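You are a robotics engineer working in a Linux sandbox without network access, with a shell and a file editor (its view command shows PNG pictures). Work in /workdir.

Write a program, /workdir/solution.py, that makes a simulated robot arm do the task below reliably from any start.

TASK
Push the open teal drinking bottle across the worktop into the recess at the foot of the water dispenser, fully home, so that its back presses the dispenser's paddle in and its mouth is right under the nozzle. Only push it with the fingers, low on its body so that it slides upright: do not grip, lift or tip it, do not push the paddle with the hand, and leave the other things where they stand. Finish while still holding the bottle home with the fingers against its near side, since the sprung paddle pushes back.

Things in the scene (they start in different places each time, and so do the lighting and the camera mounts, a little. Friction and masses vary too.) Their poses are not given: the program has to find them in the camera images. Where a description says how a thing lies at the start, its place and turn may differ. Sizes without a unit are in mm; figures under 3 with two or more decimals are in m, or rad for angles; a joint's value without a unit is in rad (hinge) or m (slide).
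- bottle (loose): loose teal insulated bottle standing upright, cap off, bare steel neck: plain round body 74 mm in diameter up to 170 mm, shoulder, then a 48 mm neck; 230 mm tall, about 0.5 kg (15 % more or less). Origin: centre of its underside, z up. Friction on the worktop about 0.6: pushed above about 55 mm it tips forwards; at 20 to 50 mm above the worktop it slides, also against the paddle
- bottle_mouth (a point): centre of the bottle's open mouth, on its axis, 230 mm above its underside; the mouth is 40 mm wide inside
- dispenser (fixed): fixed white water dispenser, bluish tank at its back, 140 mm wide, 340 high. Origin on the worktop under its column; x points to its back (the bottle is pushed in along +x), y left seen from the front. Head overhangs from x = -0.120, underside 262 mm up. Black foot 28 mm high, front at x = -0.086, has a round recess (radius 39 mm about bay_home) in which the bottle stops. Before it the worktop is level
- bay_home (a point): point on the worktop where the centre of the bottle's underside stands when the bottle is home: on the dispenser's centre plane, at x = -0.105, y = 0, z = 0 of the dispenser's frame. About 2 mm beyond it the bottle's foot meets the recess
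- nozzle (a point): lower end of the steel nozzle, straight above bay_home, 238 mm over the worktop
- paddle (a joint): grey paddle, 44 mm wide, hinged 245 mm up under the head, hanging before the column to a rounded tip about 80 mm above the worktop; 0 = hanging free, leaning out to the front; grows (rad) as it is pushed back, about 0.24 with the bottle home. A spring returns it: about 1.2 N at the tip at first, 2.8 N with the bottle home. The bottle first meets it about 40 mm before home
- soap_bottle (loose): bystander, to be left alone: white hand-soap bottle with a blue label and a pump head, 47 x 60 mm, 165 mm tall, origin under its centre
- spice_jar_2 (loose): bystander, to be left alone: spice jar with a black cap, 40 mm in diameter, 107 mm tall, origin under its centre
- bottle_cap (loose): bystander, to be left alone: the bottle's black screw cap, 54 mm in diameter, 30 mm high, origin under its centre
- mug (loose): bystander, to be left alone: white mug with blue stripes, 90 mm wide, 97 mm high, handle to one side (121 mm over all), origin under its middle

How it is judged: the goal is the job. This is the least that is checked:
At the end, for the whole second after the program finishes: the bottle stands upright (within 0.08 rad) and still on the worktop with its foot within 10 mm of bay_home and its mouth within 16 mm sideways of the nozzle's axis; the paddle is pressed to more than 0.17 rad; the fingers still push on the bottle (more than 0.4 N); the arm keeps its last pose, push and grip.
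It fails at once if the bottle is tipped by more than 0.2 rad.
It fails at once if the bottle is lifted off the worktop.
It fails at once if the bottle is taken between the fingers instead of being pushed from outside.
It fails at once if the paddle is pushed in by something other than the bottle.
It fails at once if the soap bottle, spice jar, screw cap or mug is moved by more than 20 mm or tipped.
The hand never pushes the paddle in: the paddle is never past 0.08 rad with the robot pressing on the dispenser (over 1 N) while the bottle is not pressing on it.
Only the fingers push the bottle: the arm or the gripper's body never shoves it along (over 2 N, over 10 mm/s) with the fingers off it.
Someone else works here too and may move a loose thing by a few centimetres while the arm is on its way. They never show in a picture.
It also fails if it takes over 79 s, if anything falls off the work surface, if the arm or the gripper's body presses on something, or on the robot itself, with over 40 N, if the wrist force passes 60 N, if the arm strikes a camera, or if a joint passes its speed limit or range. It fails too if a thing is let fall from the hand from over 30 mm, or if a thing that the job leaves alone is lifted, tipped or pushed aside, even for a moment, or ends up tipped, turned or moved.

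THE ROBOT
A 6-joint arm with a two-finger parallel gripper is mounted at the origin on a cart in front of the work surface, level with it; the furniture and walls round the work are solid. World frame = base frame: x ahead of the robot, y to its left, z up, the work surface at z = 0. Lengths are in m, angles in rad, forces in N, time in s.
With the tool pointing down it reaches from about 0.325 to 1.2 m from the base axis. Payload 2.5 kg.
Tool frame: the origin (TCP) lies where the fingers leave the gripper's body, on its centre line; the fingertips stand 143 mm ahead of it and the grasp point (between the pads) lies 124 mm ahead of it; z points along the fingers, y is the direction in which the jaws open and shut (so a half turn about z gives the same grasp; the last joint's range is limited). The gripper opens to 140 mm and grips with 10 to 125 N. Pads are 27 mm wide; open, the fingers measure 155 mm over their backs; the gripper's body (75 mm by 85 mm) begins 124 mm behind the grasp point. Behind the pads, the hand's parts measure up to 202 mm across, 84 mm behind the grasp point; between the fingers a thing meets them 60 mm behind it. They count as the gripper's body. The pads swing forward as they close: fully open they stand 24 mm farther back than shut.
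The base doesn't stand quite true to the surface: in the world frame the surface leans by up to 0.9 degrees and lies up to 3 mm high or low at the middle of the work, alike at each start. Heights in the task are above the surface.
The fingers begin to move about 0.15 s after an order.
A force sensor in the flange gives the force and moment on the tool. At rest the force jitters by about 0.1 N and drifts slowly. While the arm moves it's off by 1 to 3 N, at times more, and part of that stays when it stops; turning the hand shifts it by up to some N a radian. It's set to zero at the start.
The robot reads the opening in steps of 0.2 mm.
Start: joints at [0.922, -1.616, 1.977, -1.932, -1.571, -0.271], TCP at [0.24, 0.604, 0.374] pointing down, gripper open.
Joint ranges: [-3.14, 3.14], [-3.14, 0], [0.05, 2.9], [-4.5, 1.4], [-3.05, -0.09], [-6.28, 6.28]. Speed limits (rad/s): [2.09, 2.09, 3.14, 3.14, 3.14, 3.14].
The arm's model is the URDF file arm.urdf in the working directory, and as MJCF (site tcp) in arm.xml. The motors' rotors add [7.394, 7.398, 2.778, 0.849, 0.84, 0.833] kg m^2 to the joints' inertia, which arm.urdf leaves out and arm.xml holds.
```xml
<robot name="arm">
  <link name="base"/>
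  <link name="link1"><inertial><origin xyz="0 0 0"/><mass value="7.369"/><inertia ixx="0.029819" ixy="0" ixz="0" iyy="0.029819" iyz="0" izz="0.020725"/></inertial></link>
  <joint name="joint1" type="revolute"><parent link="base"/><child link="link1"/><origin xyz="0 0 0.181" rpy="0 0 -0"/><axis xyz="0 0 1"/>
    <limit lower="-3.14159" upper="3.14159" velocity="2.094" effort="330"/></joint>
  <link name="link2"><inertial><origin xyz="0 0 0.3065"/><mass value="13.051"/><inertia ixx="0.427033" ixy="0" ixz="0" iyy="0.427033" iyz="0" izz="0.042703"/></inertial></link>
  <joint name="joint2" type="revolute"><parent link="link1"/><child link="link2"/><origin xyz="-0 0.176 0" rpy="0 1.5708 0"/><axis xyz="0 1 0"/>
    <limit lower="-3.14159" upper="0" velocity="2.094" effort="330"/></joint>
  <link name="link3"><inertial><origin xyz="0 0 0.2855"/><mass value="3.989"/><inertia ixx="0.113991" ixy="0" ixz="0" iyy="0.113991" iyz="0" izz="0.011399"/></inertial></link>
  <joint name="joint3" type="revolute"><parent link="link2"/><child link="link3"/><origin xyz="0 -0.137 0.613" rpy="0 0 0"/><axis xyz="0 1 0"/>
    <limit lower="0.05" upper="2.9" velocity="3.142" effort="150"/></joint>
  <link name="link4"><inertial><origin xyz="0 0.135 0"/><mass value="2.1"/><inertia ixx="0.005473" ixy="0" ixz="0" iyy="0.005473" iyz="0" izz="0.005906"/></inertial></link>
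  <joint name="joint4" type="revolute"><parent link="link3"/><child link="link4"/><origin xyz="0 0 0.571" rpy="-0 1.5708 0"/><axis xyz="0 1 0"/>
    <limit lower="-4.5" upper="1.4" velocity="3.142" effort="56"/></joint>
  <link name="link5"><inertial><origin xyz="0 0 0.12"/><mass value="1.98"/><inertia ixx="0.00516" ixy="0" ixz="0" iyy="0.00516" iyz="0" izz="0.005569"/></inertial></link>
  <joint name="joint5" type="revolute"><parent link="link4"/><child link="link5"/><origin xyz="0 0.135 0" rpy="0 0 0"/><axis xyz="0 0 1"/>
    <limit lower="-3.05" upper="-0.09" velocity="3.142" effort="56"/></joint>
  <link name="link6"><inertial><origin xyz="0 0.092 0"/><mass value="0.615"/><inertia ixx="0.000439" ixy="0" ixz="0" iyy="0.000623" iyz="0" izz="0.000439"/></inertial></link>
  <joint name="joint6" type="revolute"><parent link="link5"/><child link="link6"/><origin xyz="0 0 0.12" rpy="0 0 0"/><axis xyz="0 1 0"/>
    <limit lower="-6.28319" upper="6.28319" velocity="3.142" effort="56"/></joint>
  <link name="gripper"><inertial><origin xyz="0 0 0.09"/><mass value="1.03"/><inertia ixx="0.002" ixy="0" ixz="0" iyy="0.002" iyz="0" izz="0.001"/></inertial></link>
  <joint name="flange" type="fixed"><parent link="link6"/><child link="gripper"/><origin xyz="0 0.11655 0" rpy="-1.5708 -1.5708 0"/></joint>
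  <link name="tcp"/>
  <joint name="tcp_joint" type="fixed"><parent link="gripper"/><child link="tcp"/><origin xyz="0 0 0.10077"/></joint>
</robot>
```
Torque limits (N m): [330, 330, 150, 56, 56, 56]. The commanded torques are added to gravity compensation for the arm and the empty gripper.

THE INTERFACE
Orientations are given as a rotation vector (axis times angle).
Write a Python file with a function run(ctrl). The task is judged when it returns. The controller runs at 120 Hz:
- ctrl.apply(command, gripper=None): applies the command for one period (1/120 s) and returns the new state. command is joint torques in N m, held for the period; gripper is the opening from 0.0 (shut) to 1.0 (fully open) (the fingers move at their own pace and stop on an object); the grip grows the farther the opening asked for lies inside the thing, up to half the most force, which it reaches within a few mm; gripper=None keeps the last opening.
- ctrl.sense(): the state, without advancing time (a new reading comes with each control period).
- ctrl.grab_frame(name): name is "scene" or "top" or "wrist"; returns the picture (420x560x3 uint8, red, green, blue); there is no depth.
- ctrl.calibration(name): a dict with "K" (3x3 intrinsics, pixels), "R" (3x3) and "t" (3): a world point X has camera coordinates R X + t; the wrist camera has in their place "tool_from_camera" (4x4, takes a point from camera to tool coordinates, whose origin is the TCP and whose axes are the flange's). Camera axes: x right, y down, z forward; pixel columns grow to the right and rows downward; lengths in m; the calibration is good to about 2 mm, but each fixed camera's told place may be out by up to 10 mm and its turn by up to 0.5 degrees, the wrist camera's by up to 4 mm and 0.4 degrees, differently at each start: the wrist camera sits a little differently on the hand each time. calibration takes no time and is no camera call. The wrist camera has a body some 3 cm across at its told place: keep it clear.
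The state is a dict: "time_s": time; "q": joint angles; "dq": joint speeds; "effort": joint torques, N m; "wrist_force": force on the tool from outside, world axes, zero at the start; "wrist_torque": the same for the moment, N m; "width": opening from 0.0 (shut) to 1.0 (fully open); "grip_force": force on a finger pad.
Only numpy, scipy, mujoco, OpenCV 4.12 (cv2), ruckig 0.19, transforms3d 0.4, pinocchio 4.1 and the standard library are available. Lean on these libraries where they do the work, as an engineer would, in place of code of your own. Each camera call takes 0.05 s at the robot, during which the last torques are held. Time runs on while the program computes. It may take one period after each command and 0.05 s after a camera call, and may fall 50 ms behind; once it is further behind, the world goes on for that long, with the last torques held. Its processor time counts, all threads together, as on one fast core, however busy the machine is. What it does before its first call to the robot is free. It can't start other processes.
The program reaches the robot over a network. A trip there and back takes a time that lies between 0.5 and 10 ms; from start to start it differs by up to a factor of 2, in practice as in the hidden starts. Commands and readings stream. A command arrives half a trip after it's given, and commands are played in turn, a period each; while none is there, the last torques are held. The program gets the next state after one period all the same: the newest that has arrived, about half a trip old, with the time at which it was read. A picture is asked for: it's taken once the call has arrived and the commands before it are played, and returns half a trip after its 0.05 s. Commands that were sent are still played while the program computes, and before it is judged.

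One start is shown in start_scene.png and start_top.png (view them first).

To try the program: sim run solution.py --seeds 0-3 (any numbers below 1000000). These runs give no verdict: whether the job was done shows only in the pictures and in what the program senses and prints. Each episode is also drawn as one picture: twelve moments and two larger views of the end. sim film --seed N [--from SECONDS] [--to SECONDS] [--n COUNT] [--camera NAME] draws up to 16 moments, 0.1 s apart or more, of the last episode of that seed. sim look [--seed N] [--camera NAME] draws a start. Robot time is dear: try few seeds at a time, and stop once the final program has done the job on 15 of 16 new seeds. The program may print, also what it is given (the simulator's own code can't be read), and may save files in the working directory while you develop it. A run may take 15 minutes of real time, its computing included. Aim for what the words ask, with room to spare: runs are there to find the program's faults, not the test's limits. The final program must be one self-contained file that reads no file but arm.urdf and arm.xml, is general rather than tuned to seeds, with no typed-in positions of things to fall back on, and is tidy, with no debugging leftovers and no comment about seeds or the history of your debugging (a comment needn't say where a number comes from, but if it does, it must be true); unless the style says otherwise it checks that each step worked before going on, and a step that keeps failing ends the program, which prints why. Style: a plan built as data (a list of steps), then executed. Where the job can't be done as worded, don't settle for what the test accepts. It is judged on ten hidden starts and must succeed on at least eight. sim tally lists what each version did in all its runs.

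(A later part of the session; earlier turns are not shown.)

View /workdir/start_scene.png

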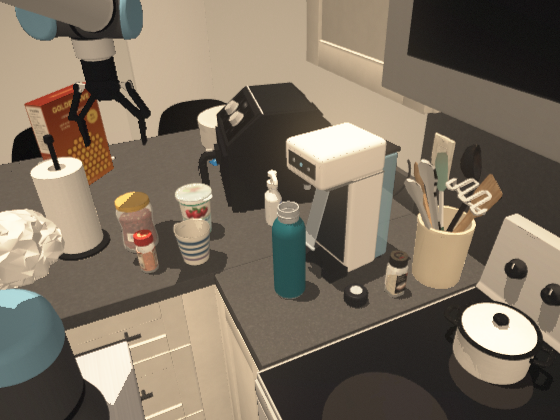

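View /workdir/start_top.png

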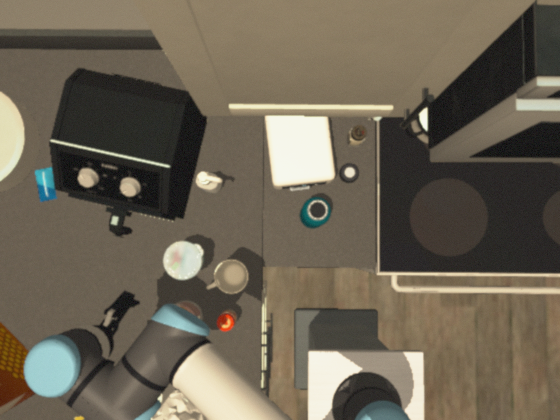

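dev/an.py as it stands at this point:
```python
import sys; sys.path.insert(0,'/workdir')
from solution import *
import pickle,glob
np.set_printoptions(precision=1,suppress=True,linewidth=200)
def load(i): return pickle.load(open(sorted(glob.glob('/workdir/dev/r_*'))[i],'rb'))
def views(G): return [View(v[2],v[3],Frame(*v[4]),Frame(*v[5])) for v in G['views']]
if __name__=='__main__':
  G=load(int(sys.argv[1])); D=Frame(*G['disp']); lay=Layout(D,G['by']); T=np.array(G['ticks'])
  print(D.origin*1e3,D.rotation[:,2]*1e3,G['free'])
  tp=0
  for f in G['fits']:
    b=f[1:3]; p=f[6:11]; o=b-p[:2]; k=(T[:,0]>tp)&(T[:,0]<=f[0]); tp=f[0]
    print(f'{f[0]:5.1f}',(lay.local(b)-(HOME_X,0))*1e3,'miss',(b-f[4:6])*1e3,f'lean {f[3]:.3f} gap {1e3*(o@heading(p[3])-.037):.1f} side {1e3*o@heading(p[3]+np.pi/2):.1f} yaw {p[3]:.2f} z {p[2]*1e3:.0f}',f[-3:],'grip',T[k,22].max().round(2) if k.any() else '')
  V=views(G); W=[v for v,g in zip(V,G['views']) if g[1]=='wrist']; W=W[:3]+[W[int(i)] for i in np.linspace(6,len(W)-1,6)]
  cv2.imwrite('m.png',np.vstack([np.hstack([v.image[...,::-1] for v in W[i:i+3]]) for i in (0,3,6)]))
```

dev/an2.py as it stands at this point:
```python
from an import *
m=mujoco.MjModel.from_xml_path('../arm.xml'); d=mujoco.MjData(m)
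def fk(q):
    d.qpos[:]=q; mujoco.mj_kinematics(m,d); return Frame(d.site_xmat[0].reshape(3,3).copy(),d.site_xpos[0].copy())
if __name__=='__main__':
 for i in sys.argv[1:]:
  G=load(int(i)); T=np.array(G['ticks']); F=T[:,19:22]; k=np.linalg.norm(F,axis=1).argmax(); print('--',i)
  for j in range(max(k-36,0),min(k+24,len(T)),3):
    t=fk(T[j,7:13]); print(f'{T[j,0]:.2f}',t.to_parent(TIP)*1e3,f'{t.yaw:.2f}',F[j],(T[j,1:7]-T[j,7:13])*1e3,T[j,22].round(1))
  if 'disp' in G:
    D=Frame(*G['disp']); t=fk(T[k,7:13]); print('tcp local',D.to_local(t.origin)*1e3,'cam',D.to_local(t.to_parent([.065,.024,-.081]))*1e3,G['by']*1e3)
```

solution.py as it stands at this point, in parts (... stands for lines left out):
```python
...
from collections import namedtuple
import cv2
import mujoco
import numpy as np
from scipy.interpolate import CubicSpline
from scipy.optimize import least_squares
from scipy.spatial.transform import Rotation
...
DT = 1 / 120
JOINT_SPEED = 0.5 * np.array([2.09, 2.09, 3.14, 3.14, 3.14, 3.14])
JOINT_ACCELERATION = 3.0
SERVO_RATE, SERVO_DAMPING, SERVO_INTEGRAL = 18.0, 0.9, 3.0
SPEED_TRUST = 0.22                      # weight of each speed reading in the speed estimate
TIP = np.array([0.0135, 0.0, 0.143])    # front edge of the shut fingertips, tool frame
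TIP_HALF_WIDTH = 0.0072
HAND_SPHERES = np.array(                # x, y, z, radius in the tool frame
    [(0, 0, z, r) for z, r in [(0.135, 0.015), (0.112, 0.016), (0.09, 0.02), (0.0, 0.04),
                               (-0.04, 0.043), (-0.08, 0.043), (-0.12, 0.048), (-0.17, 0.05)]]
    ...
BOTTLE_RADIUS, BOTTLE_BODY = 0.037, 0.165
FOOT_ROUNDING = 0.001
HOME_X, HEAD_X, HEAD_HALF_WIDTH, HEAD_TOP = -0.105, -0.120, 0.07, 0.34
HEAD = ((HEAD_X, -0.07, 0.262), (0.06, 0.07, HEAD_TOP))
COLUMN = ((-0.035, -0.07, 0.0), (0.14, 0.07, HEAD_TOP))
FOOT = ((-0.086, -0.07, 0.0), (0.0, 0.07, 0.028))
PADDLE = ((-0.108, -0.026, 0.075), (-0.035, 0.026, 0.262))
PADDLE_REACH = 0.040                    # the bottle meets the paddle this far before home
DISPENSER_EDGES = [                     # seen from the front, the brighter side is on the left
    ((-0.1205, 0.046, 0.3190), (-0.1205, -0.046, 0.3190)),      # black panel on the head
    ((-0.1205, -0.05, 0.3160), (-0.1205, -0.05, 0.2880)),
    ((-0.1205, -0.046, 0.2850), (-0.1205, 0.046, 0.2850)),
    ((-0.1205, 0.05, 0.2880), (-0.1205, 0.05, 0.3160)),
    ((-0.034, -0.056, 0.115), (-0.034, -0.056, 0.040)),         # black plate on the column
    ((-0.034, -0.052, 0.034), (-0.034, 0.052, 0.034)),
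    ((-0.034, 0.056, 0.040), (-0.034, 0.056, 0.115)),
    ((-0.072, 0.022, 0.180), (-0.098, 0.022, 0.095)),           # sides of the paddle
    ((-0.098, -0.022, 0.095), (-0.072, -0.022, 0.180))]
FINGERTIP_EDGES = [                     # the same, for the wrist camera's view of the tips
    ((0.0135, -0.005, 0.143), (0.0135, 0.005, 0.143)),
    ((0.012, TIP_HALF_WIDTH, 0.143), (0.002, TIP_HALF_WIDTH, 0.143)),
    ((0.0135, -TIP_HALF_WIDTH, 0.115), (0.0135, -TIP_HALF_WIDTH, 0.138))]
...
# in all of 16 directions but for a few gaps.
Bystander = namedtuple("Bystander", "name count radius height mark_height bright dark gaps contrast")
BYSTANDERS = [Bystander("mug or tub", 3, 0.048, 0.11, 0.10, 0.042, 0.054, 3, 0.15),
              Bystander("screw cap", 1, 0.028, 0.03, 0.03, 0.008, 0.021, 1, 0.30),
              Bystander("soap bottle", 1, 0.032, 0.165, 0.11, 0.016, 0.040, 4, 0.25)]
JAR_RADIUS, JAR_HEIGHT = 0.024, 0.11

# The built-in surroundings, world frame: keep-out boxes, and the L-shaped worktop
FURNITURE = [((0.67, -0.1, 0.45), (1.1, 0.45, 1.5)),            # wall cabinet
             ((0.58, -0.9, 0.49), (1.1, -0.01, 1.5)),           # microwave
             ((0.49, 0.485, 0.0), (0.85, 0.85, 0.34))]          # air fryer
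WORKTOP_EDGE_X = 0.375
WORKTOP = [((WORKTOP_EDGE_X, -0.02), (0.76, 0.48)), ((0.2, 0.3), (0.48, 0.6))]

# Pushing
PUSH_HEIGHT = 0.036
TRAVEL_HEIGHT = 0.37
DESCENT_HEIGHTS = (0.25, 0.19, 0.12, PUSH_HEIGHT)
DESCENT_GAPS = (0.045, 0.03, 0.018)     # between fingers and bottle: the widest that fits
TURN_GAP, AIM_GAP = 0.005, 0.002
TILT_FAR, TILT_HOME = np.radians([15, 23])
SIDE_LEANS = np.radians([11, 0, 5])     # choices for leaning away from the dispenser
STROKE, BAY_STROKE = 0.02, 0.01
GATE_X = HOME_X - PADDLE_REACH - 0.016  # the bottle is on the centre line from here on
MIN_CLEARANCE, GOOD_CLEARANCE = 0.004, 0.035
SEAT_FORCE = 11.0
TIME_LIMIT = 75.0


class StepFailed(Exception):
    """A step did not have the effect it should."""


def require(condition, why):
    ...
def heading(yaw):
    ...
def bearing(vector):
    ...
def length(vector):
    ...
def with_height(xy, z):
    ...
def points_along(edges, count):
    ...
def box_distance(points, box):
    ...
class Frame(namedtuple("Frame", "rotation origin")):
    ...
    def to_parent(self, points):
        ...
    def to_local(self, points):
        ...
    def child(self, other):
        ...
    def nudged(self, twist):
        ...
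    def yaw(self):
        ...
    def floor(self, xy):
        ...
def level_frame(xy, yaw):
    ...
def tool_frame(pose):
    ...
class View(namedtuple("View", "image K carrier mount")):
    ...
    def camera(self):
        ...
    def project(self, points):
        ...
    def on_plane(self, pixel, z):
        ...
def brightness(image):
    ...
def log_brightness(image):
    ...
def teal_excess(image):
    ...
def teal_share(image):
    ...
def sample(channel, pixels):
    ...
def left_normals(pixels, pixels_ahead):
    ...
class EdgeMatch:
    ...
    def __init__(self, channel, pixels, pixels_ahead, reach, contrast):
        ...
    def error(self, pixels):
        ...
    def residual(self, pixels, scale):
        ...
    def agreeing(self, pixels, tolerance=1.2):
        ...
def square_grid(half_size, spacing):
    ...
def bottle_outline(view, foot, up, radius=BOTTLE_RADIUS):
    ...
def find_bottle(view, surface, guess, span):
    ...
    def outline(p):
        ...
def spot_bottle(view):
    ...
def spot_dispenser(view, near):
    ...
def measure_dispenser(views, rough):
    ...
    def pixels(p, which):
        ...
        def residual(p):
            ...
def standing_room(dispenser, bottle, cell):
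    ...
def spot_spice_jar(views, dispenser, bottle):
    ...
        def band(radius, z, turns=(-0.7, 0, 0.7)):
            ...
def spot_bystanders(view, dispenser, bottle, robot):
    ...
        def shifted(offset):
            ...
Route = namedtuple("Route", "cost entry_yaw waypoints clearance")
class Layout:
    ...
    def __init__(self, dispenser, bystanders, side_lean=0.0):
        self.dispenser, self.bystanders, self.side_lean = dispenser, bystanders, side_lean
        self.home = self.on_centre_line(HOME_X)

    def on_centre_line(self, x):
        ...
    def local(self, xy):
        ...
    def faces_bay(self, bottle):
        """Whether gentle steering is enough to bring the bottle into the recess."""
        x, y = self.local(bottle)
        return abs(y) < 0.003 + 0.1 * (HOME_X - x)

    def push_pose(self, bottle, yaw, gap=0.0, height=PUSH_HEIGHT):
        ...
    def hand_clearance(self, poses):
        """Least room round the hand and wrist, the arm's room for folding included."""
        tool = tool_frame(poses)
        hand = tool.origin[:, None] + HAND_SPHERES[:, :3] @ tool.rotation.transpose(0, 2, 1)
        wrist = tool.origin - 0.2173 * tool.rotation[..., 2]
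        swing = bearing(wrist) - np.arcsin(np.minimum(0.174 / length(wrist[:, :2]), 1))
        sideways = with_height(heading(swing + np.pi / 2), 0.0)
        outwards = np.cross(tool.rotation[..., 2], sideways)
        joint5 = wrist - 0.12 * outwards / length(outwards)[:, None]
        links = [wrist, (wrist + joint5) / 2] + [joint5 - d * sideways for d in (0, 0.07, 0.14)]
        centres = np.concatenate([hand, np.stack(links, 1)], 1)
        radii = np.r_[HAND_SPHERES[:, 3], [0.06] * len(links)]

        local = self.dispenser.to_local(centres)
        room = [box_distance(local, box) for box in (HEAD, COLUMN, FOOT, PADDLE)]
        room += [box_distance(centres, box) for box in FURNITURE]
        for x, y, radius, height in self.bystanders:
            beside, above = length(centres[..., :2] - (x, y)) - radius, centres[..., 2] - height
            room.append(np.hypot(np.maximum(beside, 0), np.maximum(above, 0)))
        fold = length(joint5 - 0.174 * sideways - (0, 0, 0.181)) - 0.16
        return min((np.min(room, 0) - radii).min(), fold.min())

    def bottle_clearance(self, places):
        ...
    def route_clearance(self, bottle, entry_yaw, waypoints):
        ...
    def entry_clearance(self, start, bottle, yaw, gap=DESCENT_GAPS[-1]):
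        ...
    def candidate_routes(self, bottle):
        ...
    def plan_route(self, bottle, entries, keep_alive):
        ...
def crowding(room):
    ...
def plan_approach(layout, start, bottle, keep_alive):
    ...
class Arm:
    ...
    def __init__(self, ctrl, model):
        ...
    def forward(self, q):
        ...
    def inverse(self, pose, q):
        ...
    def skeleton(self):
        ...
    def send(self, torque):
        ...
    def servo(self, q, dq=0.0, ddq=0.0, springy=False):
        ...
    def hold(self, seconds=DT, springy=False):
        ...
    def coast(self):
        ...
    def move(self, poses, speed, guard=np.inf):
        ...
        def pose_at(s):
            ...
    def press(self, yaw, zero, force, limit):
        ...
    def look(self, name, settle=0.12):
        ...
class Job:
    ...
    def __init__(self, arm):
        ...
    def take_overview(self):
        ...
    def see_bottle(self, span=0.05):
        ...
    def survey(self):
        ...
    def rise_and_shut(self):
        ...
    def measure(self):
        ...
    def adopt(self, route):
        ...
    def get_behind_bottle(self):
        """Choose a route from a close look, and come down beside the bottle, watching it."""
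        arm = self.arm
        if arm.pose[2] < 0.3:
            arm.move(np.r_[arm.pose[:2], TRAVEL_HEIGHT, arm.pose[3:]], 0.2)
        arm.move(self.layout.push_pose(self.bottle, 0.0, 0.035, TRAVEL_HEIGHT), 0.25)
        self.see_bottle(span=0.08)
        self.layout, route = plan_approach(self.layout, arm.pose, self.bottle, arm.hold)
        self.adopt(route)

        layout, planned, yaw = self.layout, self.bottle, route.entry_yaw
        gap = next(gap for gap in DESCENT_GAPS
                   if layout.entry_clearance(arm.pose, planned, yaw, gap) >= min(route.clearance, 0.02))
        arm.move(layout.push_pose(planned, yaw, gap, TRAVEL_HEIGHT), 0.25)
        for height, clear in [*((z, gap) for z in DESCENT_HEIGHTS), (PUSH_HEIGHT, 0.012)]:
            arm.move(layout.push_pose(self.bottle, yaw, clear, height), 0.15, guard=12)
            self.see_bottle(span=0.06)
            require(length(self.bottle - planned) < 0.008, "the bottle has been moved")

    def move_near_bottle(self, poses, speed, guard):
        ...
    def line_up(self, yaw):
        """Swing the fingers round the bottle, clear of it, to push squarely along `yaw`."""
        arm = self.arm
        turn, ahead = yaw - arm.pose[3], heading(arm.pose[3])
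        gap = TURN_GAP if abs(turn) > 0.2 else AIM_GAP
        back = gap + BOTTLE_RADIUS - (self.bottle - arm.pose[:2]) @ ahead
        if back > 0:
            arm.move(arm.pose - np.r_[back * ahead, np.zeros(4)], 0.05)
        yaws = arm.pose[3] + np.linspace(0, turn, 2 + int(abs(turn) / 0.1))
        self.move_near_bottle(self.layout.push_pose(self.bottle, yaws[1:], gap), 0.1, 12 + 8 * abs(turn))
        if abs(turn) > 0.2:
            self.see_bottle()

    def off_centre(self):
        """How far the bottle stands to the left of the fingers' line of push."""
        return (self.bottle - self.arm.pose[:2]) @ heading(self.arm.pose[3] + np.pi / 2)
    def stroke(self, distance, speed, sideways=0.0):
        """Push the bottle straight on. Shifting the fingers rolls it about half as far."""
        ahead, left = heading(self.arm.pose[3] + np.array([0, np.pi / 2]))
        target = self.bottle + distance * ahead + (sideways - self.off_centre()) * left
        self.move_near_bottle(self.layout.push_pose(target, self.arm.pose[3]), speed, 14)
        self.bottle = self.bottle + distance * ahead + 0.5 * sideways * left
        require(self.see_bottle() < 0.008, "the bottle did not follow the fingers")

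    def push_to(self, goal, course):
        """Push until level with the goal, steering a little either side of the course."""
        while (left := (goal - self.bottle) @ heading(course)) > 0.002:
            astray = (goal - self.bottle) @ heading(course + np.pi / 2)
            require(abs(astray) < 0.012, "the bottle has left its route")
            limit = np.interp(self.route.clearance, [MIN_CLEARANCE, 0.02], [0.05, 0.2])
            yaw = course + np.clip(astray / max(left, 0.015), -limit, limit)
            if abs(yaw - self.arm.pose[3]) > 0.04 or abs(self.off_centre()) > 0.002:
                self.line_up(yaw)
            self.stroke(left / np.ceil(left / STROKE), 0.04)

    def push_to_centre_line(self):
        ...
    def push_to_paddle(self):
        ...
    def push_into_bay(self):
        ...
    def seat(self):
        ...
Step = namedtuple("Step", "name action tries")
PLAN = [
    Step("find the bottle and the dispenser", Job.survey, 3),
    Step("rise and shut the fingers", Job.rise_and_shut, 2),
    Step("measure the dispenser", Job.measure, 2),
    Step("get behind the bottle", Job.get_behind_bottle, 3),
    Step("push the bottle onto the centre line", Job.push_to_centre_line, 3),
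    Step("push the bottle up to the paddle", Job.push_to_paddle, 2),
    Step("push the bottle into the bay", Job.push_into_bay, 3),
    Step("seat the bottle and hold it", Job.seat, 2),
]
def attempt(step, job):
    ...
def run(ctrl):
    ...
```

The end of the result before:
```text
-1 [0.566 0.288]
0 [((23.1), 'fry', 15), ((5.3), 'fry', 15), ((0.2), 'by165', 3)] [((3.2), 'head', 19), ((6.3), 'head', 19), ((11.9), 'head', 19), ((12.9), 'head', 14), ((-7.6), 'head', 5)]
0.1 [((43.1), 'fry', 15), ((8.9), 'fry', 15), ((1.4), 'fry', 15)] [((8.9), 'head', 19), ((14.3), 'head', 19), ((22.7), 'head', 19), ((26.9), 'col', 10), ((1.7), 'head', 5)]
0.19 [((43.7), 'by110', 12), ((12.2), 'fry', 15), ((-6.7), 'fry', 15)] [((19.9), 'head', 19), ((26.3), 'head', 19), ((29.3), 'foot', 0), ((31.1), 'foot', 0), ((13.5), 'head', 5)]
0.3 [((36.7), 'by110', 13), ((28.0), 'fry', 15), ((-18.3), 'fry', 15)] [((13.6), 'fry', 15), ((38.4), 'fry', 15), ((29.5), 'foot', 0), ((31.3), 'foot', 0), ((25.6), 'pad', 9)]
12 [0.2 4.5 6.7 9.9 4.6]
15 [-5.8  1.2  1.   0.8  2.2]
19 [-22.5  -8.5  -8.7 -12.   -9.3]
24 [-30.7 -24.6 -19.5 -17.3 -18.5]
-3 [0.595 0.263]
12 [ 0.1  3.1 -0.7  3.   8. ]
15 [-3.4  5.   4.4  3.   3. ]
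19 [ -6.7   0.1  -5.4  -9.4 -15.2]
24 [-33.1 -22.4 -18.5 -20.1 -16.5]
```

```bash
cd /workdir/dev; cat > t10.py <<'E'
from an import *
ims=[]
for idx,k in [(-1,0),(-1,2),(6,0),(7,0),(-2,0),(2,2)]:
    G=load(idx); V=[v for v,g in zip(views(G),G['views']) if g[1]=='wrist']; v=V[k]._replace(mount=V[2].mount)
    im=(255*(cv2.resize(v.image[:320,:260,::-1],None,fx=2.5,fy=2.5,interpolation=cv2.INTER_CUBIC)/255)**.45).astype(np.uint8)
    P=np.array(eval(sys.argv[1]))
    cv2.polylines(im,[(v.project(P)*2.5+.75).round().astype(np.int32)],True,(0,0,255))
    ims.append(im)
cv2.imwrite('m.png',np.vstack([np.hstack(ims[:3]),np.hstack(ims[3:])]))
E
python t10.py "[(.511,.522,0),(.511,.522,.2),(.613,.5,.31),(.764,.474,.31),(.79,.467,0)]"
```

View /workdir/dev/m.png

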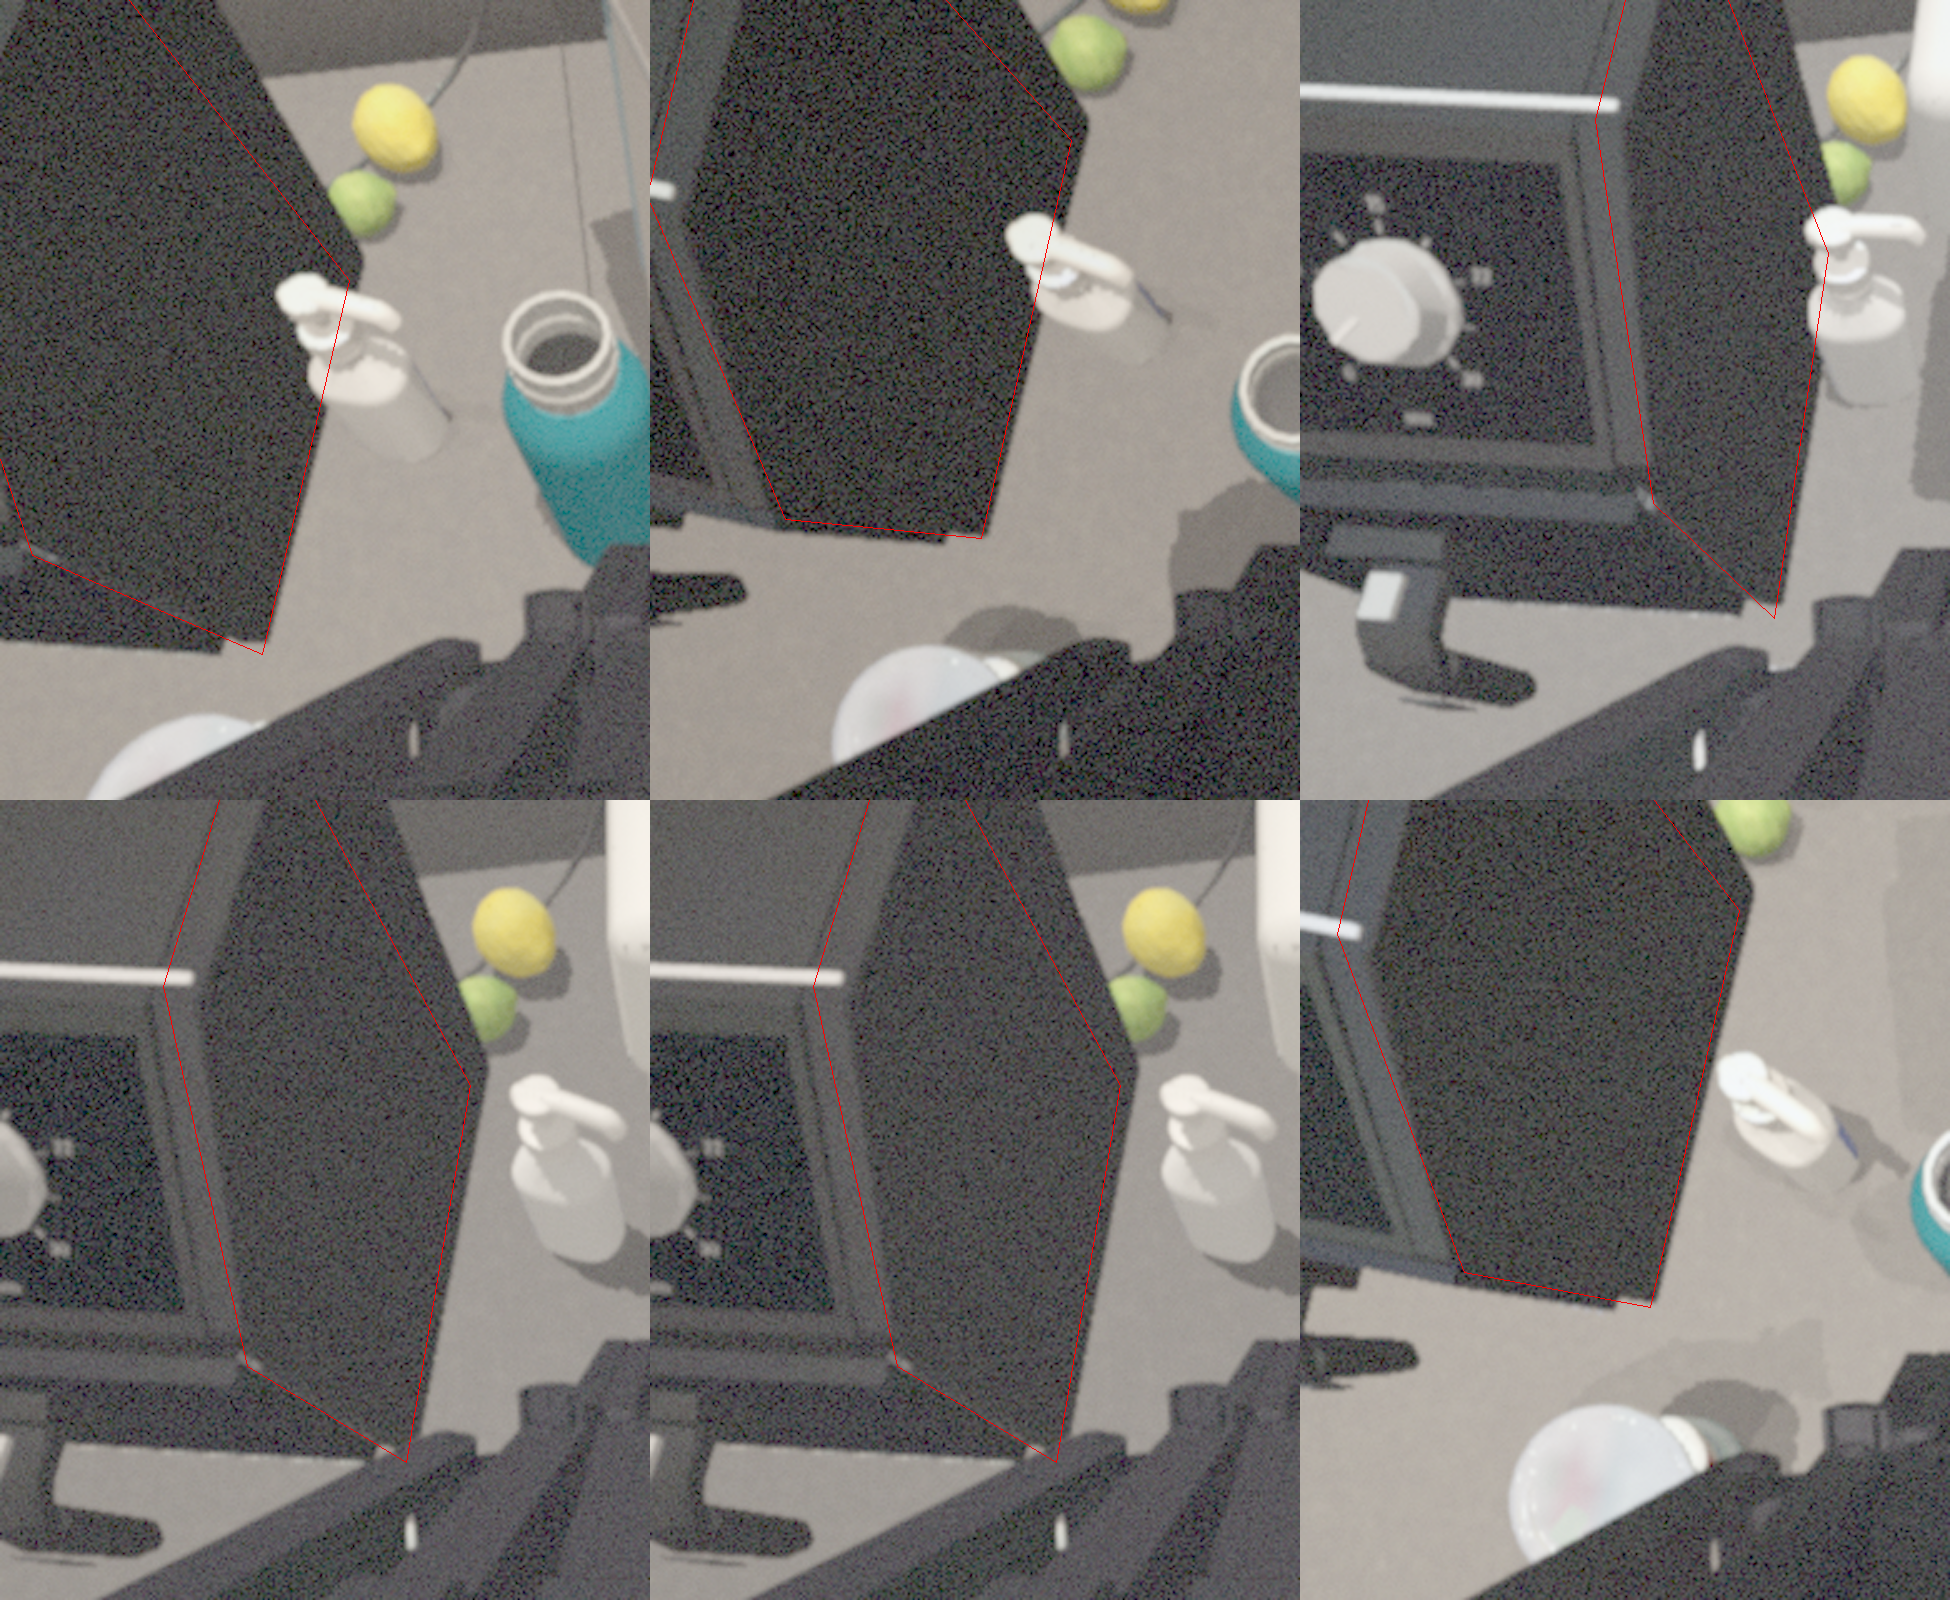

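```bash
cd /workdir; python - <<'E'
s=open('solution.py').read()
def rep(a,b):
    global s
    assert s.count(a)==1,a
    s=s.replace(a,b)
rep('''# The built-in surroundings, world frame: keep-out boxes, and the L-shaped worktop
FURNITURE = [((0.67, -0.1, 0.45), (1.1, 0.45, 1.5)),            # wall cabinet
             ((0.58, -0.9, 0.49), (1.1, -0.01, 1.5)),           # microwave
             ((0.49, 0.485, 0.0), (0.85, 0.85, 0.34))]          # air fryer
''','''# The fixed surroundings: keep-out boxes (corner, yaw, box from there), and the L-shaped worktop
FURNITURE = [((0.67, -0.1), 0.0, ((0, 0, 0.45), (0.4, 0.55, 1.5))),         # wall cabinet
             ((0.58, -0.01), 0.0, ((0, -0.9, 0.49), (0.5, 0, 1.5))),        # microwave
             ((0.50, 0.516), -0.195, ((0, 0, 0), (0.32, 0.3, 0.322)))]      # air fryer
''')
rep("room += [box_distance(centres, box) for box in FURNITURE]","room += [box_distance(frame.to_local(centres), box) for frame, box in self.furniture]")
rep('''        self.home = self.on_centre_line(HOME_X)
''','''        self.furniture = [(level_frame(corner, yaw), box) for corner, yaw, box in FURNITURE]
        self.home = self.on_centre_line(HOME_X)
''')
rep("[0.06] * len(links)","[0.055] * len(links)")
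rep("return abs(y) < 0.003 + 0.1 * (HOME_X - x)","return abs(y) < min(0.003 + 0.1 * (HOME_X - x), MAX_ASTRAY - 0.003)")
rep("require(abs(astray) < 0.012,","require(abs(astray) < MAX_ASTRAY,")
rep("SEAT_FORCE = 11.0\n","MAX_ASTRAY = 0.012                      # farther off its route, the bottle needs a new one\nSEAT_FORCE = 11.0\n")
rep('''        self.see_bottle()
        self.line_up(layout.dispenser.yaw)
''','''        self.see_bottle()
        if not layout.faces_bay(self.bottle):
            self.push_to_centre_line()
        self.line_up(layout.dispenser.yaw)
''')
rep("np.radians([11, 0, 5])     #","np.radians([11, 0, 5, 16])  #")
open('solution.py','w').write(s)
E
cd dev; cat > fake.py <<'E'
# kinematic stand-in: real IK, timing and step logic; simple pushing model with noise
from an import *
import solution as S, io, contextlib
from multiprocessing import Pool
np.set_printoptions(precision=3)
M=mujoco.MjModel.from_xml_path('../arm.xml')
class C:
    def sense(s): return dict(q=np.array([0.922,-1.616,1.977,-1.932,-1.571,-0.271]),time_s=0.)
    def calibration(s,n): return dict(tool_from_camera=np.eye(4))
class FA(Arm):
    def hold(s,seconds=DT,springy=False): s.state['time_s']+=seconds
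    def look(s,*a,**k): s.hold(.2); return s
    def servo(s,q,*a,**k):
        s.q=q; s.state['time_s']+=DT; s.n+=1
        if s.n%3: return
        t=s.forward(q); tip=t.to_parent(TIP); y=t.rotation[:,1]; zt=t.rotation[:,2]
        if s.upset is not None and tip[2]<.25: s.b=s.b+s.upset; s.upset=None
        if tip[2]<.2:
            n=np.cross(y,[0,0,-1.])[:2]; n/=length(n); l=n[::-1]*[-1,1]; o=s.b-tip[:2]; c=tip[:2]+np.clip(o@l,-.007,.007)*l; d=length(s.b-c)
            if d<.037:
                if tip[2]>.05 or abs(o@l)>.007: s.bad=True
                s.b=s.b+(s.b-c)/d*(.037-d)+l*(.5*(tip[:2]-s.tip)@l+s.drift*(.037-d))
        s.tip=tip[:2]; s.qmax=max(s.qmax,q[2])
def one(seed):
    r=np.random.default_rng(seed); U=r.uniform
    def ok(b): l=lay.local(b); return min(box_distance(l,FOOT),box_distance(l,PADDLE),box_distance(l,COLUMN))>.042 and (length(by[:,:2]-b)-by[:,2]).min()>.045 and b[0]>.42
    while 1:
        yaw=U(-.36,.36); home=np.array([U(.565,.67),U(.11,.33)]); D=level_frame(home-HOME_X*heading(yaw),yaw); b=np.array([U(.44,.6),U(.03,.30)])
        by=np.array([(U(.58,.69),U(.39,.46),.032,.165),(U(.56,.65),U(0,.06),.028,.03),(U(.68,.75),U(.01,.06),.024,.11),(U(.32,.38),U(.36,.41),.048,.11),(.4,.5,.048,.11)])
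        lay=Layout(D,by); up=U(.015,.03)*heading(U(0,6.3))
        if ok(b) and ok(b+up) and length(b-home)>.075 and min(box_distance(lay.local(by[:,:2]),x).min() for x in (FOOT,COLUMN))>.045: break
    a=FA(C(),M); a.n=0; a.b=b; a.upset=up if seed%2 else None; a.bad=False; a.qmax=0; a.drift=r.normal(0,.03); a.tip=np.zeros(2)
    S.find_bottle=lambda v,*_:(v.b+r.normal(0,.0003,2)+.0005*heading(v.pose[3]),0)
    j=Job(a); j.layout=lay; j.bottle=b+r.normal(0,.007,2); x,y,_=D.to_parent([HEAD_X,0,0]); out=io.StringIO(); good=True
    a.move(np.r_[a.pose[:2],.37,a.pose[3:]],.15); right=max(y-.06,.13)
    for side,yw in ((right+.13,-.15),(right,0)): a.move(np.array([x-.135,side,.34,yw,.56,0]),.3)
    with contextlib.redirect_stdout(out):
        for st in PLAN[3:-1]:
            if not attempt(st,j): good=False; break
    msg=[l for l in out.getvalue().splitlines() if 'been moved' not in l]
    return good,a.bad,a.state['time_s']+7,lay.local(a.b)-(HOME_X,0),msg,a.qmax,a.b,seed
if __name__=='__main__':
    with Pool(4) as p: R=p.map(one,range(400))
    g=[r for r in R if r[0]]; print('ok',len(g),'bad touch',sum(r[1] for r in R),'tmax',max(r[2] for r in R),'ymax',max(abs(r[3][1]) for r in g),'q3',max(r[5] for r in R))
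    for r in R:
        if r[4] or r[1]: print(r[7],r[0],r[1],r[3],r[6],sorted(set(m.split('): ')[1]+' @'+m[1:30] for m in r[4])))
    for idx in (-1,-3):
        G=load(idx); l,ro=plan_approach(Layout(Frame(*G['disp']),G['by']),G['fits'][1][6:12],G['fits'][1][1:3],lambda:0); print(l.side_lean,ro)
E
time OMP_NUM_THREADS=1 python fake.py
```

```text
ok 396 bad touch 0 tmax 51.00499999999859 ymax 0.003355115676016875 q3 2.827608731282136
14 False False [ 0.006 -0.142] [0.595 0.111] ["no route for the bottle leaves the hand enough room @get behind the bottle' failed"]
105 True False [-0.005 -0.   ] [0.608 0.218] ['the bottle is off the centre line @push the bottle onto the cent']
141 False False [-0.014  0.001] [0.625 0.321] ["there is no room for the hand @push the bottle into the bay'"]
327 True False [-0.005  0.   ] [0.584 0.238] ['the bottle is off the centre line @push the bottle onto the cent']
353 False False [-0.023  0.   ] [0.629 0.331] ["there is no room for the hand @push the bottle into the bay'"]
383 False False [-0.024 -0.   ] [0.627 0.299] ["there is no room for the hand @push the bottle into the bay'"]
0.19198621771937624 Route(cost=np.float64(0.47788347069518833), entry_yaw=np.float64(-1.25), waypoints=[array([0.527, 0.126])], clearance=np.float64(0.012424680813387032))
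0.0 Route(cost=np.float64(0.5829108494765293), entry_yaw=np.float64(-0.5), waypoints=[array([0.543, 0.201]), array([0.531, 0.099])], clearance=np.float64(0.008267344057830424))

real	0m47.072s
user	2m37.438s
sys	0m0.237s
```

```bash
cd /workdir; md5sum solution.py; sim run solution.py --seeds 214,215,28; cp $(ls -t pics/film_*_214.png | head -1) dev/f.png
```

View /workdir/dev/f.png

```text
065d7ddd1f7b57e2a03c0eaf844bce69  solution.py
seed 214: ran (55.08 s, 0.33 s of it while the program computed)
  peaks (forces smoothed over 0.04 s; joint_speed as a share of its limit): {'wrist_N': 11.29, 'joint_speed': 0.49}; upsets: ['bottle was moved 24 mm at 13.8 s']
  printed:
    'get behind the bottle' failed (try 1 of 3): the bottle has been moved
    Bottle seated +4.2 mm along and +0.2 mm across from home, leaning 0.001 rad, held with 10.9 N
seed 215: ran (38.53 s, 0.31 s of it while the program computed)
  peaks (forces smoothed over 0.04 s; joint_speed as a share of its limit): {'wrist_N': 11.55, 'joint_speed': 0.41}; upsets: ['bottle was moved 25 mm at 10.8 s']
  printed:
    'get behind the bottle' failed (try 1 of 3): the bottle has been moved
    Bottle seated +3.2 mm along and -0.0 mm across from home, leaning 0.001 rad, held with 10.8 N
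seed 28: ran (46.16 s, 0.28 s of it while the program computed)
  peaks (forces smoothed over 0.04 s; joint_speed as a share of its limit): {'wrist_N': 10.1, 'joint_speed': 0.45}
  printed:
    Bottle seated +1.5 mm along and +0.3 mm across from home, leaning 0.002 rad, held with 10.3 N
seed 28 drawn, picture: /workdir/pics/film_36_28.png
seed 214 drawn, picture: /workdir/pics/film_36_214.png
seed 215 drawn, picture: /workdir/pics/film_36_215.png
3 run
```

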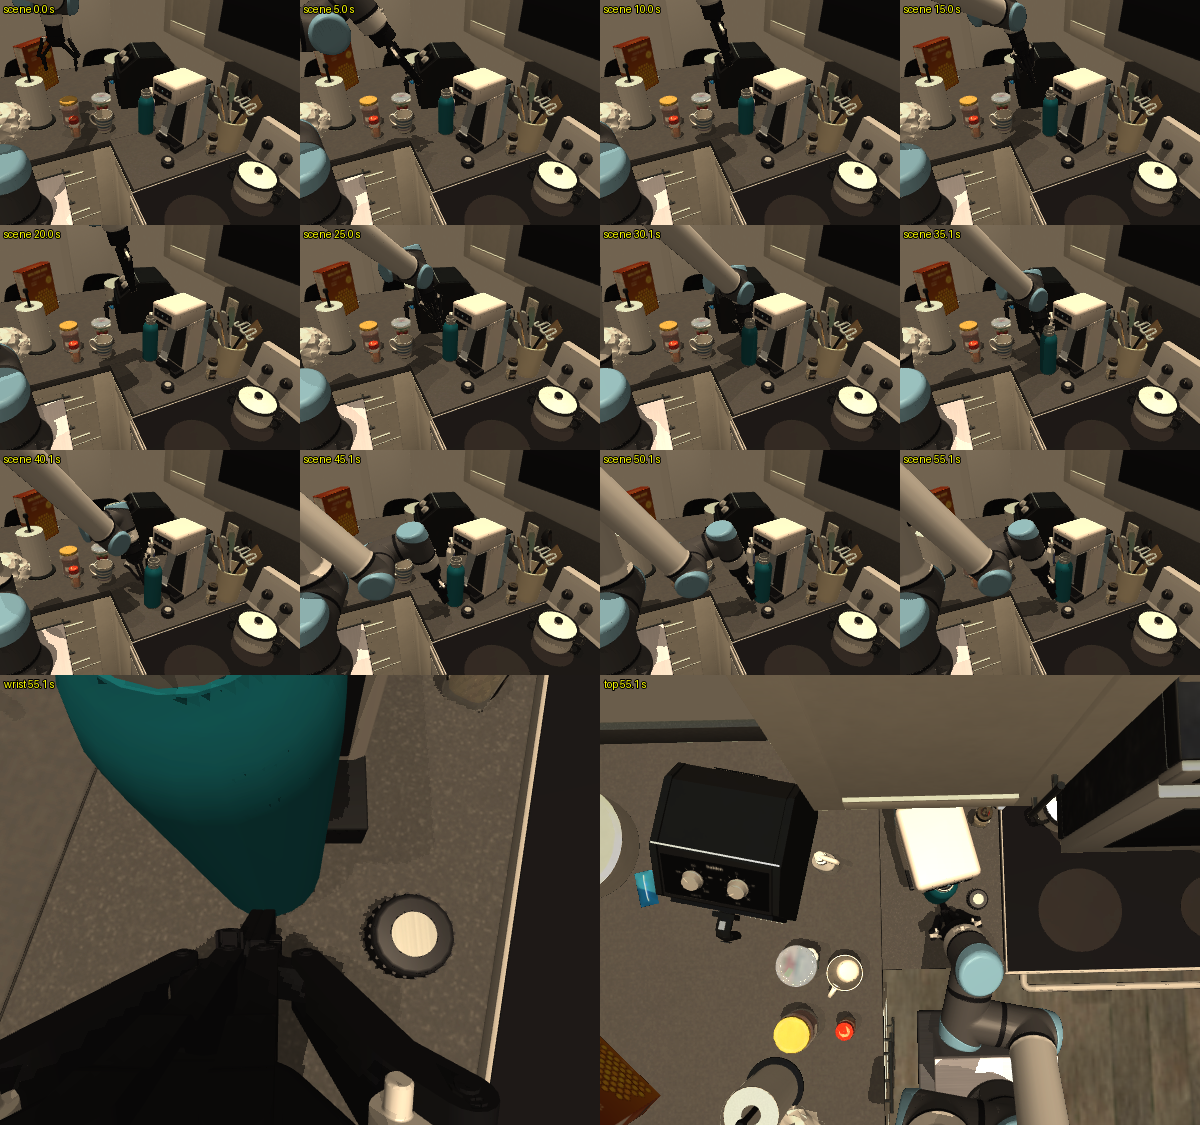

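```bash
cd /workdir; sim run solution.py --seeds 300-303 | grep -v drawn; sim run solution.py --seeds 304-307 | grep -v drawn
```

```text
seed 300: ran (42.75 s, 0.3 s of it while the program computed)
  peaks (forces smoothed over 0.04 s; joint_speed as a share of its limit): {'wrist_N': 10.67, 'joint_speed': 0.48}; upsets: ['bottle was moved 15 mm at 12.3 s']
  printed:
    'get behind the bottle' failed (try 1 of 3): the bottle has been moved
    Bottle seated +2.3 mm along and +0.1 mm across from home, leaning 0.002 rad, held with 10.5 N
seed 301: ran (39.34 s, 0.39 s of it while the program computed)
  peaks (forces smoothed over 0.04 s; joint_speed as a share of its limit): {'wrist_N': 10.14, 'joint_speed': 0.48}; upsets: ['bottle was moved 23 mm at 10.8 s']
  printed:
    'get behind the bottle' failed (try 1 of 3): the bottle has been moved
    Bottle seated +1.9 mm along and -0.1 mm across from home, leaning 0.004 rad, held with 10.3 N
seed 302: ran (44.33 s, 0.35 s of it while the program computed)
  peaks (forces smoothed over 0.04 s; joint_speed as a share of its limit): {'wrist_N': 11.01, 'joint_speed': 0.49}; upsets: ['bottle was moved 35 mm at 11.8 s']
  printed:
    'get behind the bottle' failed (try 1 of 3): the bottle has been moved
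    Bottle seated +2.8 mm along and -0.1 mm across from home, leaning 0.002 rad, held with 10.8 N
seed 303: ran (34.87 s, 0.31 s of it while the program computed)
  peaks (forces smoothed over 0.04 s; joint_speed as a share of its limit): {'wrist_N': 10.93, 'joint_speed': 0.49}
  printed:
    Bottle seated +2.3 mm along and -0.2 mm across from home, leaning 0.002 rad, held with 10.5 N
4 run
seed 304: ran (34.02 s, 0.32 s of it while the program computed)
  peaks (forces smoothed over 0.04 s; joint_speed as a share of its limit): {'wrist_N': 11.17, 'joint_speed': 0.39}
  printed:
    Bottle seated +3.0 mm along and +0.2 mm across from home, leaning 0.003 rad, held with 10.9 N
seed 305: ran (37.77 s, 0.32 s of it while the program computed)
  peaks (forces smoothed over 0.04 s; joint_speed as a share of its limit): {'wrist_N': 11.48, 'joint_speed': 0.49}; upsets: ['bottle was moved 32 mm at 10.9 s']
  printed:
    'get behind the bottle' failed (try 1 of 3): the bottle has been moved
    Bottle seated +3.5 mm along and -0.1 mm across from home, leaning 0.001 rad, held with 10.8 N
seed 306: ran (41.72 s, 0.33 s of it while the program computed)
  peaks (forces smoothed over 0.04 s; joint_speed as a share of its limit): {'wrist_N': 11.28, 'joint_speed': 0.47}; upsets: ['bottle was moved 31 mm at 10.7 s']
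  printed:
    'get behind the bottle' failed (try 1 of 3): the bottle has been moved
    Bottle seated +1.7 mm along and +0.0 mm across from home, leaning 0.002 rad, held with 10.7 N
seed 307: ran (34.55 s, 0.33 s of it while the program computed)
  peaks (forces smoothed over 0.04 s; joint_speed as a share of its limit): {'wrist_N': 11.39, 'joint_speed': 0.39}
  printed:
    Bottle seated +2.6 mm along and +0.0 mm across from home, leaning 0.002 rad, held with 11.1 N
4 run
```

```bash
cd /workdir; sim run solution.py --seeds 308-311 | grep -v drawn; sim run solution.py --seeds 312-315 | grep -v drawn; md5sum solution.py; sim tally
for s in $(seq 300 315); do sim look --seed $s --camera top >/tmp/o; cp $(cut -d' ' -f2 /tmp/o) dev/l_top_$s.png; done
python - <<'E'
import cv2,glob,numpy as np
t=[]
for s in range(300,316):
    f=cv2.imread(glob.glob(f'pics/film_*_{s}.png')[0]); end=cv2.resize(f[675:,600:],(560,420),interpolation=cv2.INTER_AREA); st=cv2.imread(f'dev/l_top_{s}.png')
    p=np.hstack([st[90:350,150:400],end[90:350,150:400]]); cv2.putText(p,str(s),(3,15),0,.5,(0,255,255)); t.append(p)
cv2.imwrite('dev/m.png',np.vstack([np.hstack(t[i:i+4]) for i in range(0,16,4)]))
E
```

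View /workdir/dev/m.png

```text
seed 308: ran (44.48 s, 0.29 s of it while the program computed)
  peaks (forces smoothed over 0.04 s; joint_speed as a share of its limit): {'wrist_N': 11.34, 'joint_speed': 0.49}; upsets: ['bottle was moved 21 mm at 11.5 s']
  printed:
    'get behind the bottle' failed (try 1 of 3): the bottle has been moved
    Bottle seated +2.8 mm along and -0.1 mm across from home, leaning 0.002 rad, held with 10.5 N
seed 309: ran (33.23 s, 0.3 s of it while the program computed)
  peaks (forces smoothed over 0.04 s; joint_speed as a share of its limit): {'wrist_N': 11.83, 'joint_speed': 0.42}
  printed:
    Bottle seated +4.4 mm along and -0.0 mm across from home, leaning 0.001 rad, held with 11.2 N
seed 310: ran (37.01 s, 0.31 s of it while the program computed)
  peaks (forces smoothed over 0.04 s; joint_speed as a share of its limit): {'wrist_N': 11.07, 'joint_speed': 0.47}
  printed:
    Bottle seated +2.5 mm along and +0.2 mm across from home, leaning 0.002 rad, held with 10.6 N
seed 311: ran (31.9 s, 0.3 s of it while the program computed)
  peaks (forces smoothed over 0.04 s; joint_speed as a share of its limit): {'wrist_N': 10.33, 'joint_speed': 0.49}
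  printed:
    Bottle seated +1.3 mm along and -0.1 mm across from home, leaning 0.002 rad, held with 10.2 N
4 run
seed 312: ran (43.99 s, 0.3 s of it while the program computed)
  peaks (forces smoothed over 0.04 s; joint_speed as a share of its limit): {'wrist_N': 9.77, 'joint_speed': 0.5}; upsets: ['bottle was moved 31 mm at 12.1 s']
  printed:
    'get behind the bottle' failed (try 1 of 3): the bottle has been moved
    Bottle seated +2.8 mm along and +0.0 mm across from home, leaning 0.003 rad, held with 10.2 N
seed 313: ran (43.27 s, 0.33 s of it while the program computed)
  peaks (forces smoothed over 0.04 s; joint_speed as a share of its limit): {'wrist_N': 11.3, 'joint_speed': 0.49}; upsets: ['bottle was moved 16 mm at 10.8 s']
  printed:
    'get behind the bottle' failed (try 1 of 3): the bottle has been moved
    Bottle seated +4.3 mm along and -0.1 mm across from home, leaning 0.004 rad, held with 10.8 N
seed 314: ran (36.6 s, 0.32 s of it while the program computed)
  peaks (forces smoothed over 0.04 s; joint_speed as a share of its limit): {'wrist_N': 9.95, 'joint_speed': 0.44}; upsets: ['bottle was moved 18 mm at 11.0 s']
  printed:
    'get behind the bottle' failed (try 1 of 3): the bottle has been moved
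    Bottle seated +2.7 mm along and +0.0 mm across from home, leaning 0.002 rad, held with 10.3 N
seed 315: ran (38.63 s, 0.29 s of it while the program computed)
  peaks (forces smoothed over 0.04 s; joint_speed as a share of its limit): {'wrist_N': 11.05, 'joint_speed': 0.47}
  printed:
    Bottle seated +3.4 mm along and -0.1 mm across from home, leaning 0.002 rad, held with 10.8 N
4 run
065d7ddd1f7b57e2a03c0eaf844bce69  solution.py
version 1, dev/p0.py: 2 runs, on seeds 1-2; peak wrist force 0 N, highest fall 0 mm, largest shift of a thing to be left alone 0 mm
version 2, dev/p1.py: 1 runs, on seeds 1; peak wrist force 4 N, highest fall 0 mm, largest shift of a thing to be left alone 0 mm
version 3, logged.py: 1 runs, on seeds 1; peak wrist force 14 N, highest fall 0 mm, largest shift of a thing to be left alone 0 mm
version 4, logged.py: 3 runs, on seeds 22,28,35; peak wrist force 62 N, highest fall 0 mm, largest shift of a thing to be left alone 0 mm
version 5, logged.py: 3 runs, on seeds 12,28,35; peak wrist force 10 N, highest fall 0 mm, largest shift of a thing to be left alone 0 mm
version 6, logged.py: 4 runs, on seeds 100-103; peak wrist force 11 N, highest fall 0 mm, largest shift of a thing to be left alone 0 mm
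version 7, logged.py: 2 runs, on seeds 28,102; peak wrist force 11 N, highest fall 0 mm, largest shift of a thing to be left alone 0 mm
version 8, solution.py: 16 runs, on seeds 200-215; peak wrist force 12 N, highest fall 0 mm, largest shift of a thing to be left alone 0 mm
version 9, logged.py: 1 runs, on seeds 214; peak wrist force 1 N, highest fall 0 mm, largest shift of a thing to be left alone 0 mm
version 10, solution.py as it stands: 19 runs, on seeds 28,214-215,300-315; peak wrist force 12 N, highest fall 0 mm, largest shift of a thing to be left alone 0 mm
```

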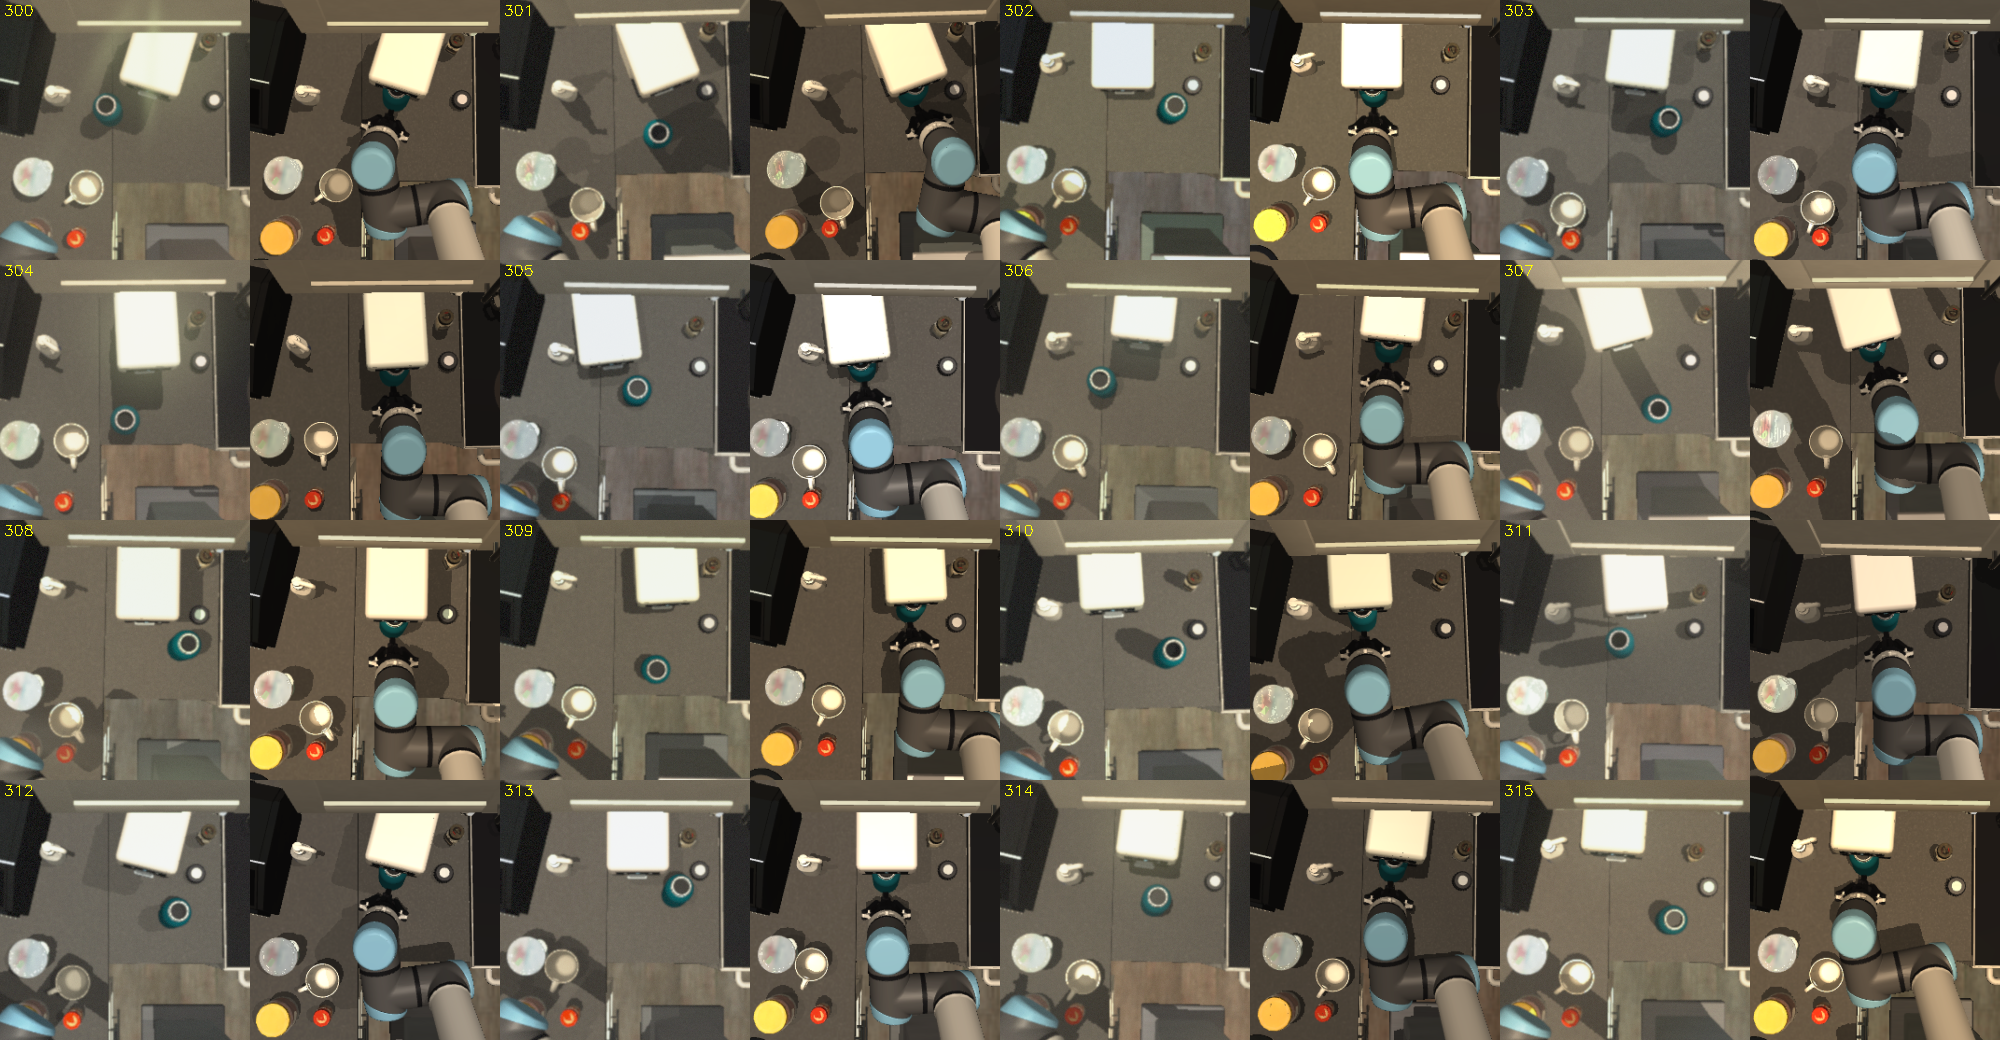

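```bash
cd /workdir; rm -f logged.py; rm -rf __pycache__; md5sum solution.py; ls
```

```text
065d7ddd1f7b57e2a03c0eaf844bce69  solution.py
arm.urdf
arm.xml
dev
pics
solution.py
start_scene.png
start_top.png
```

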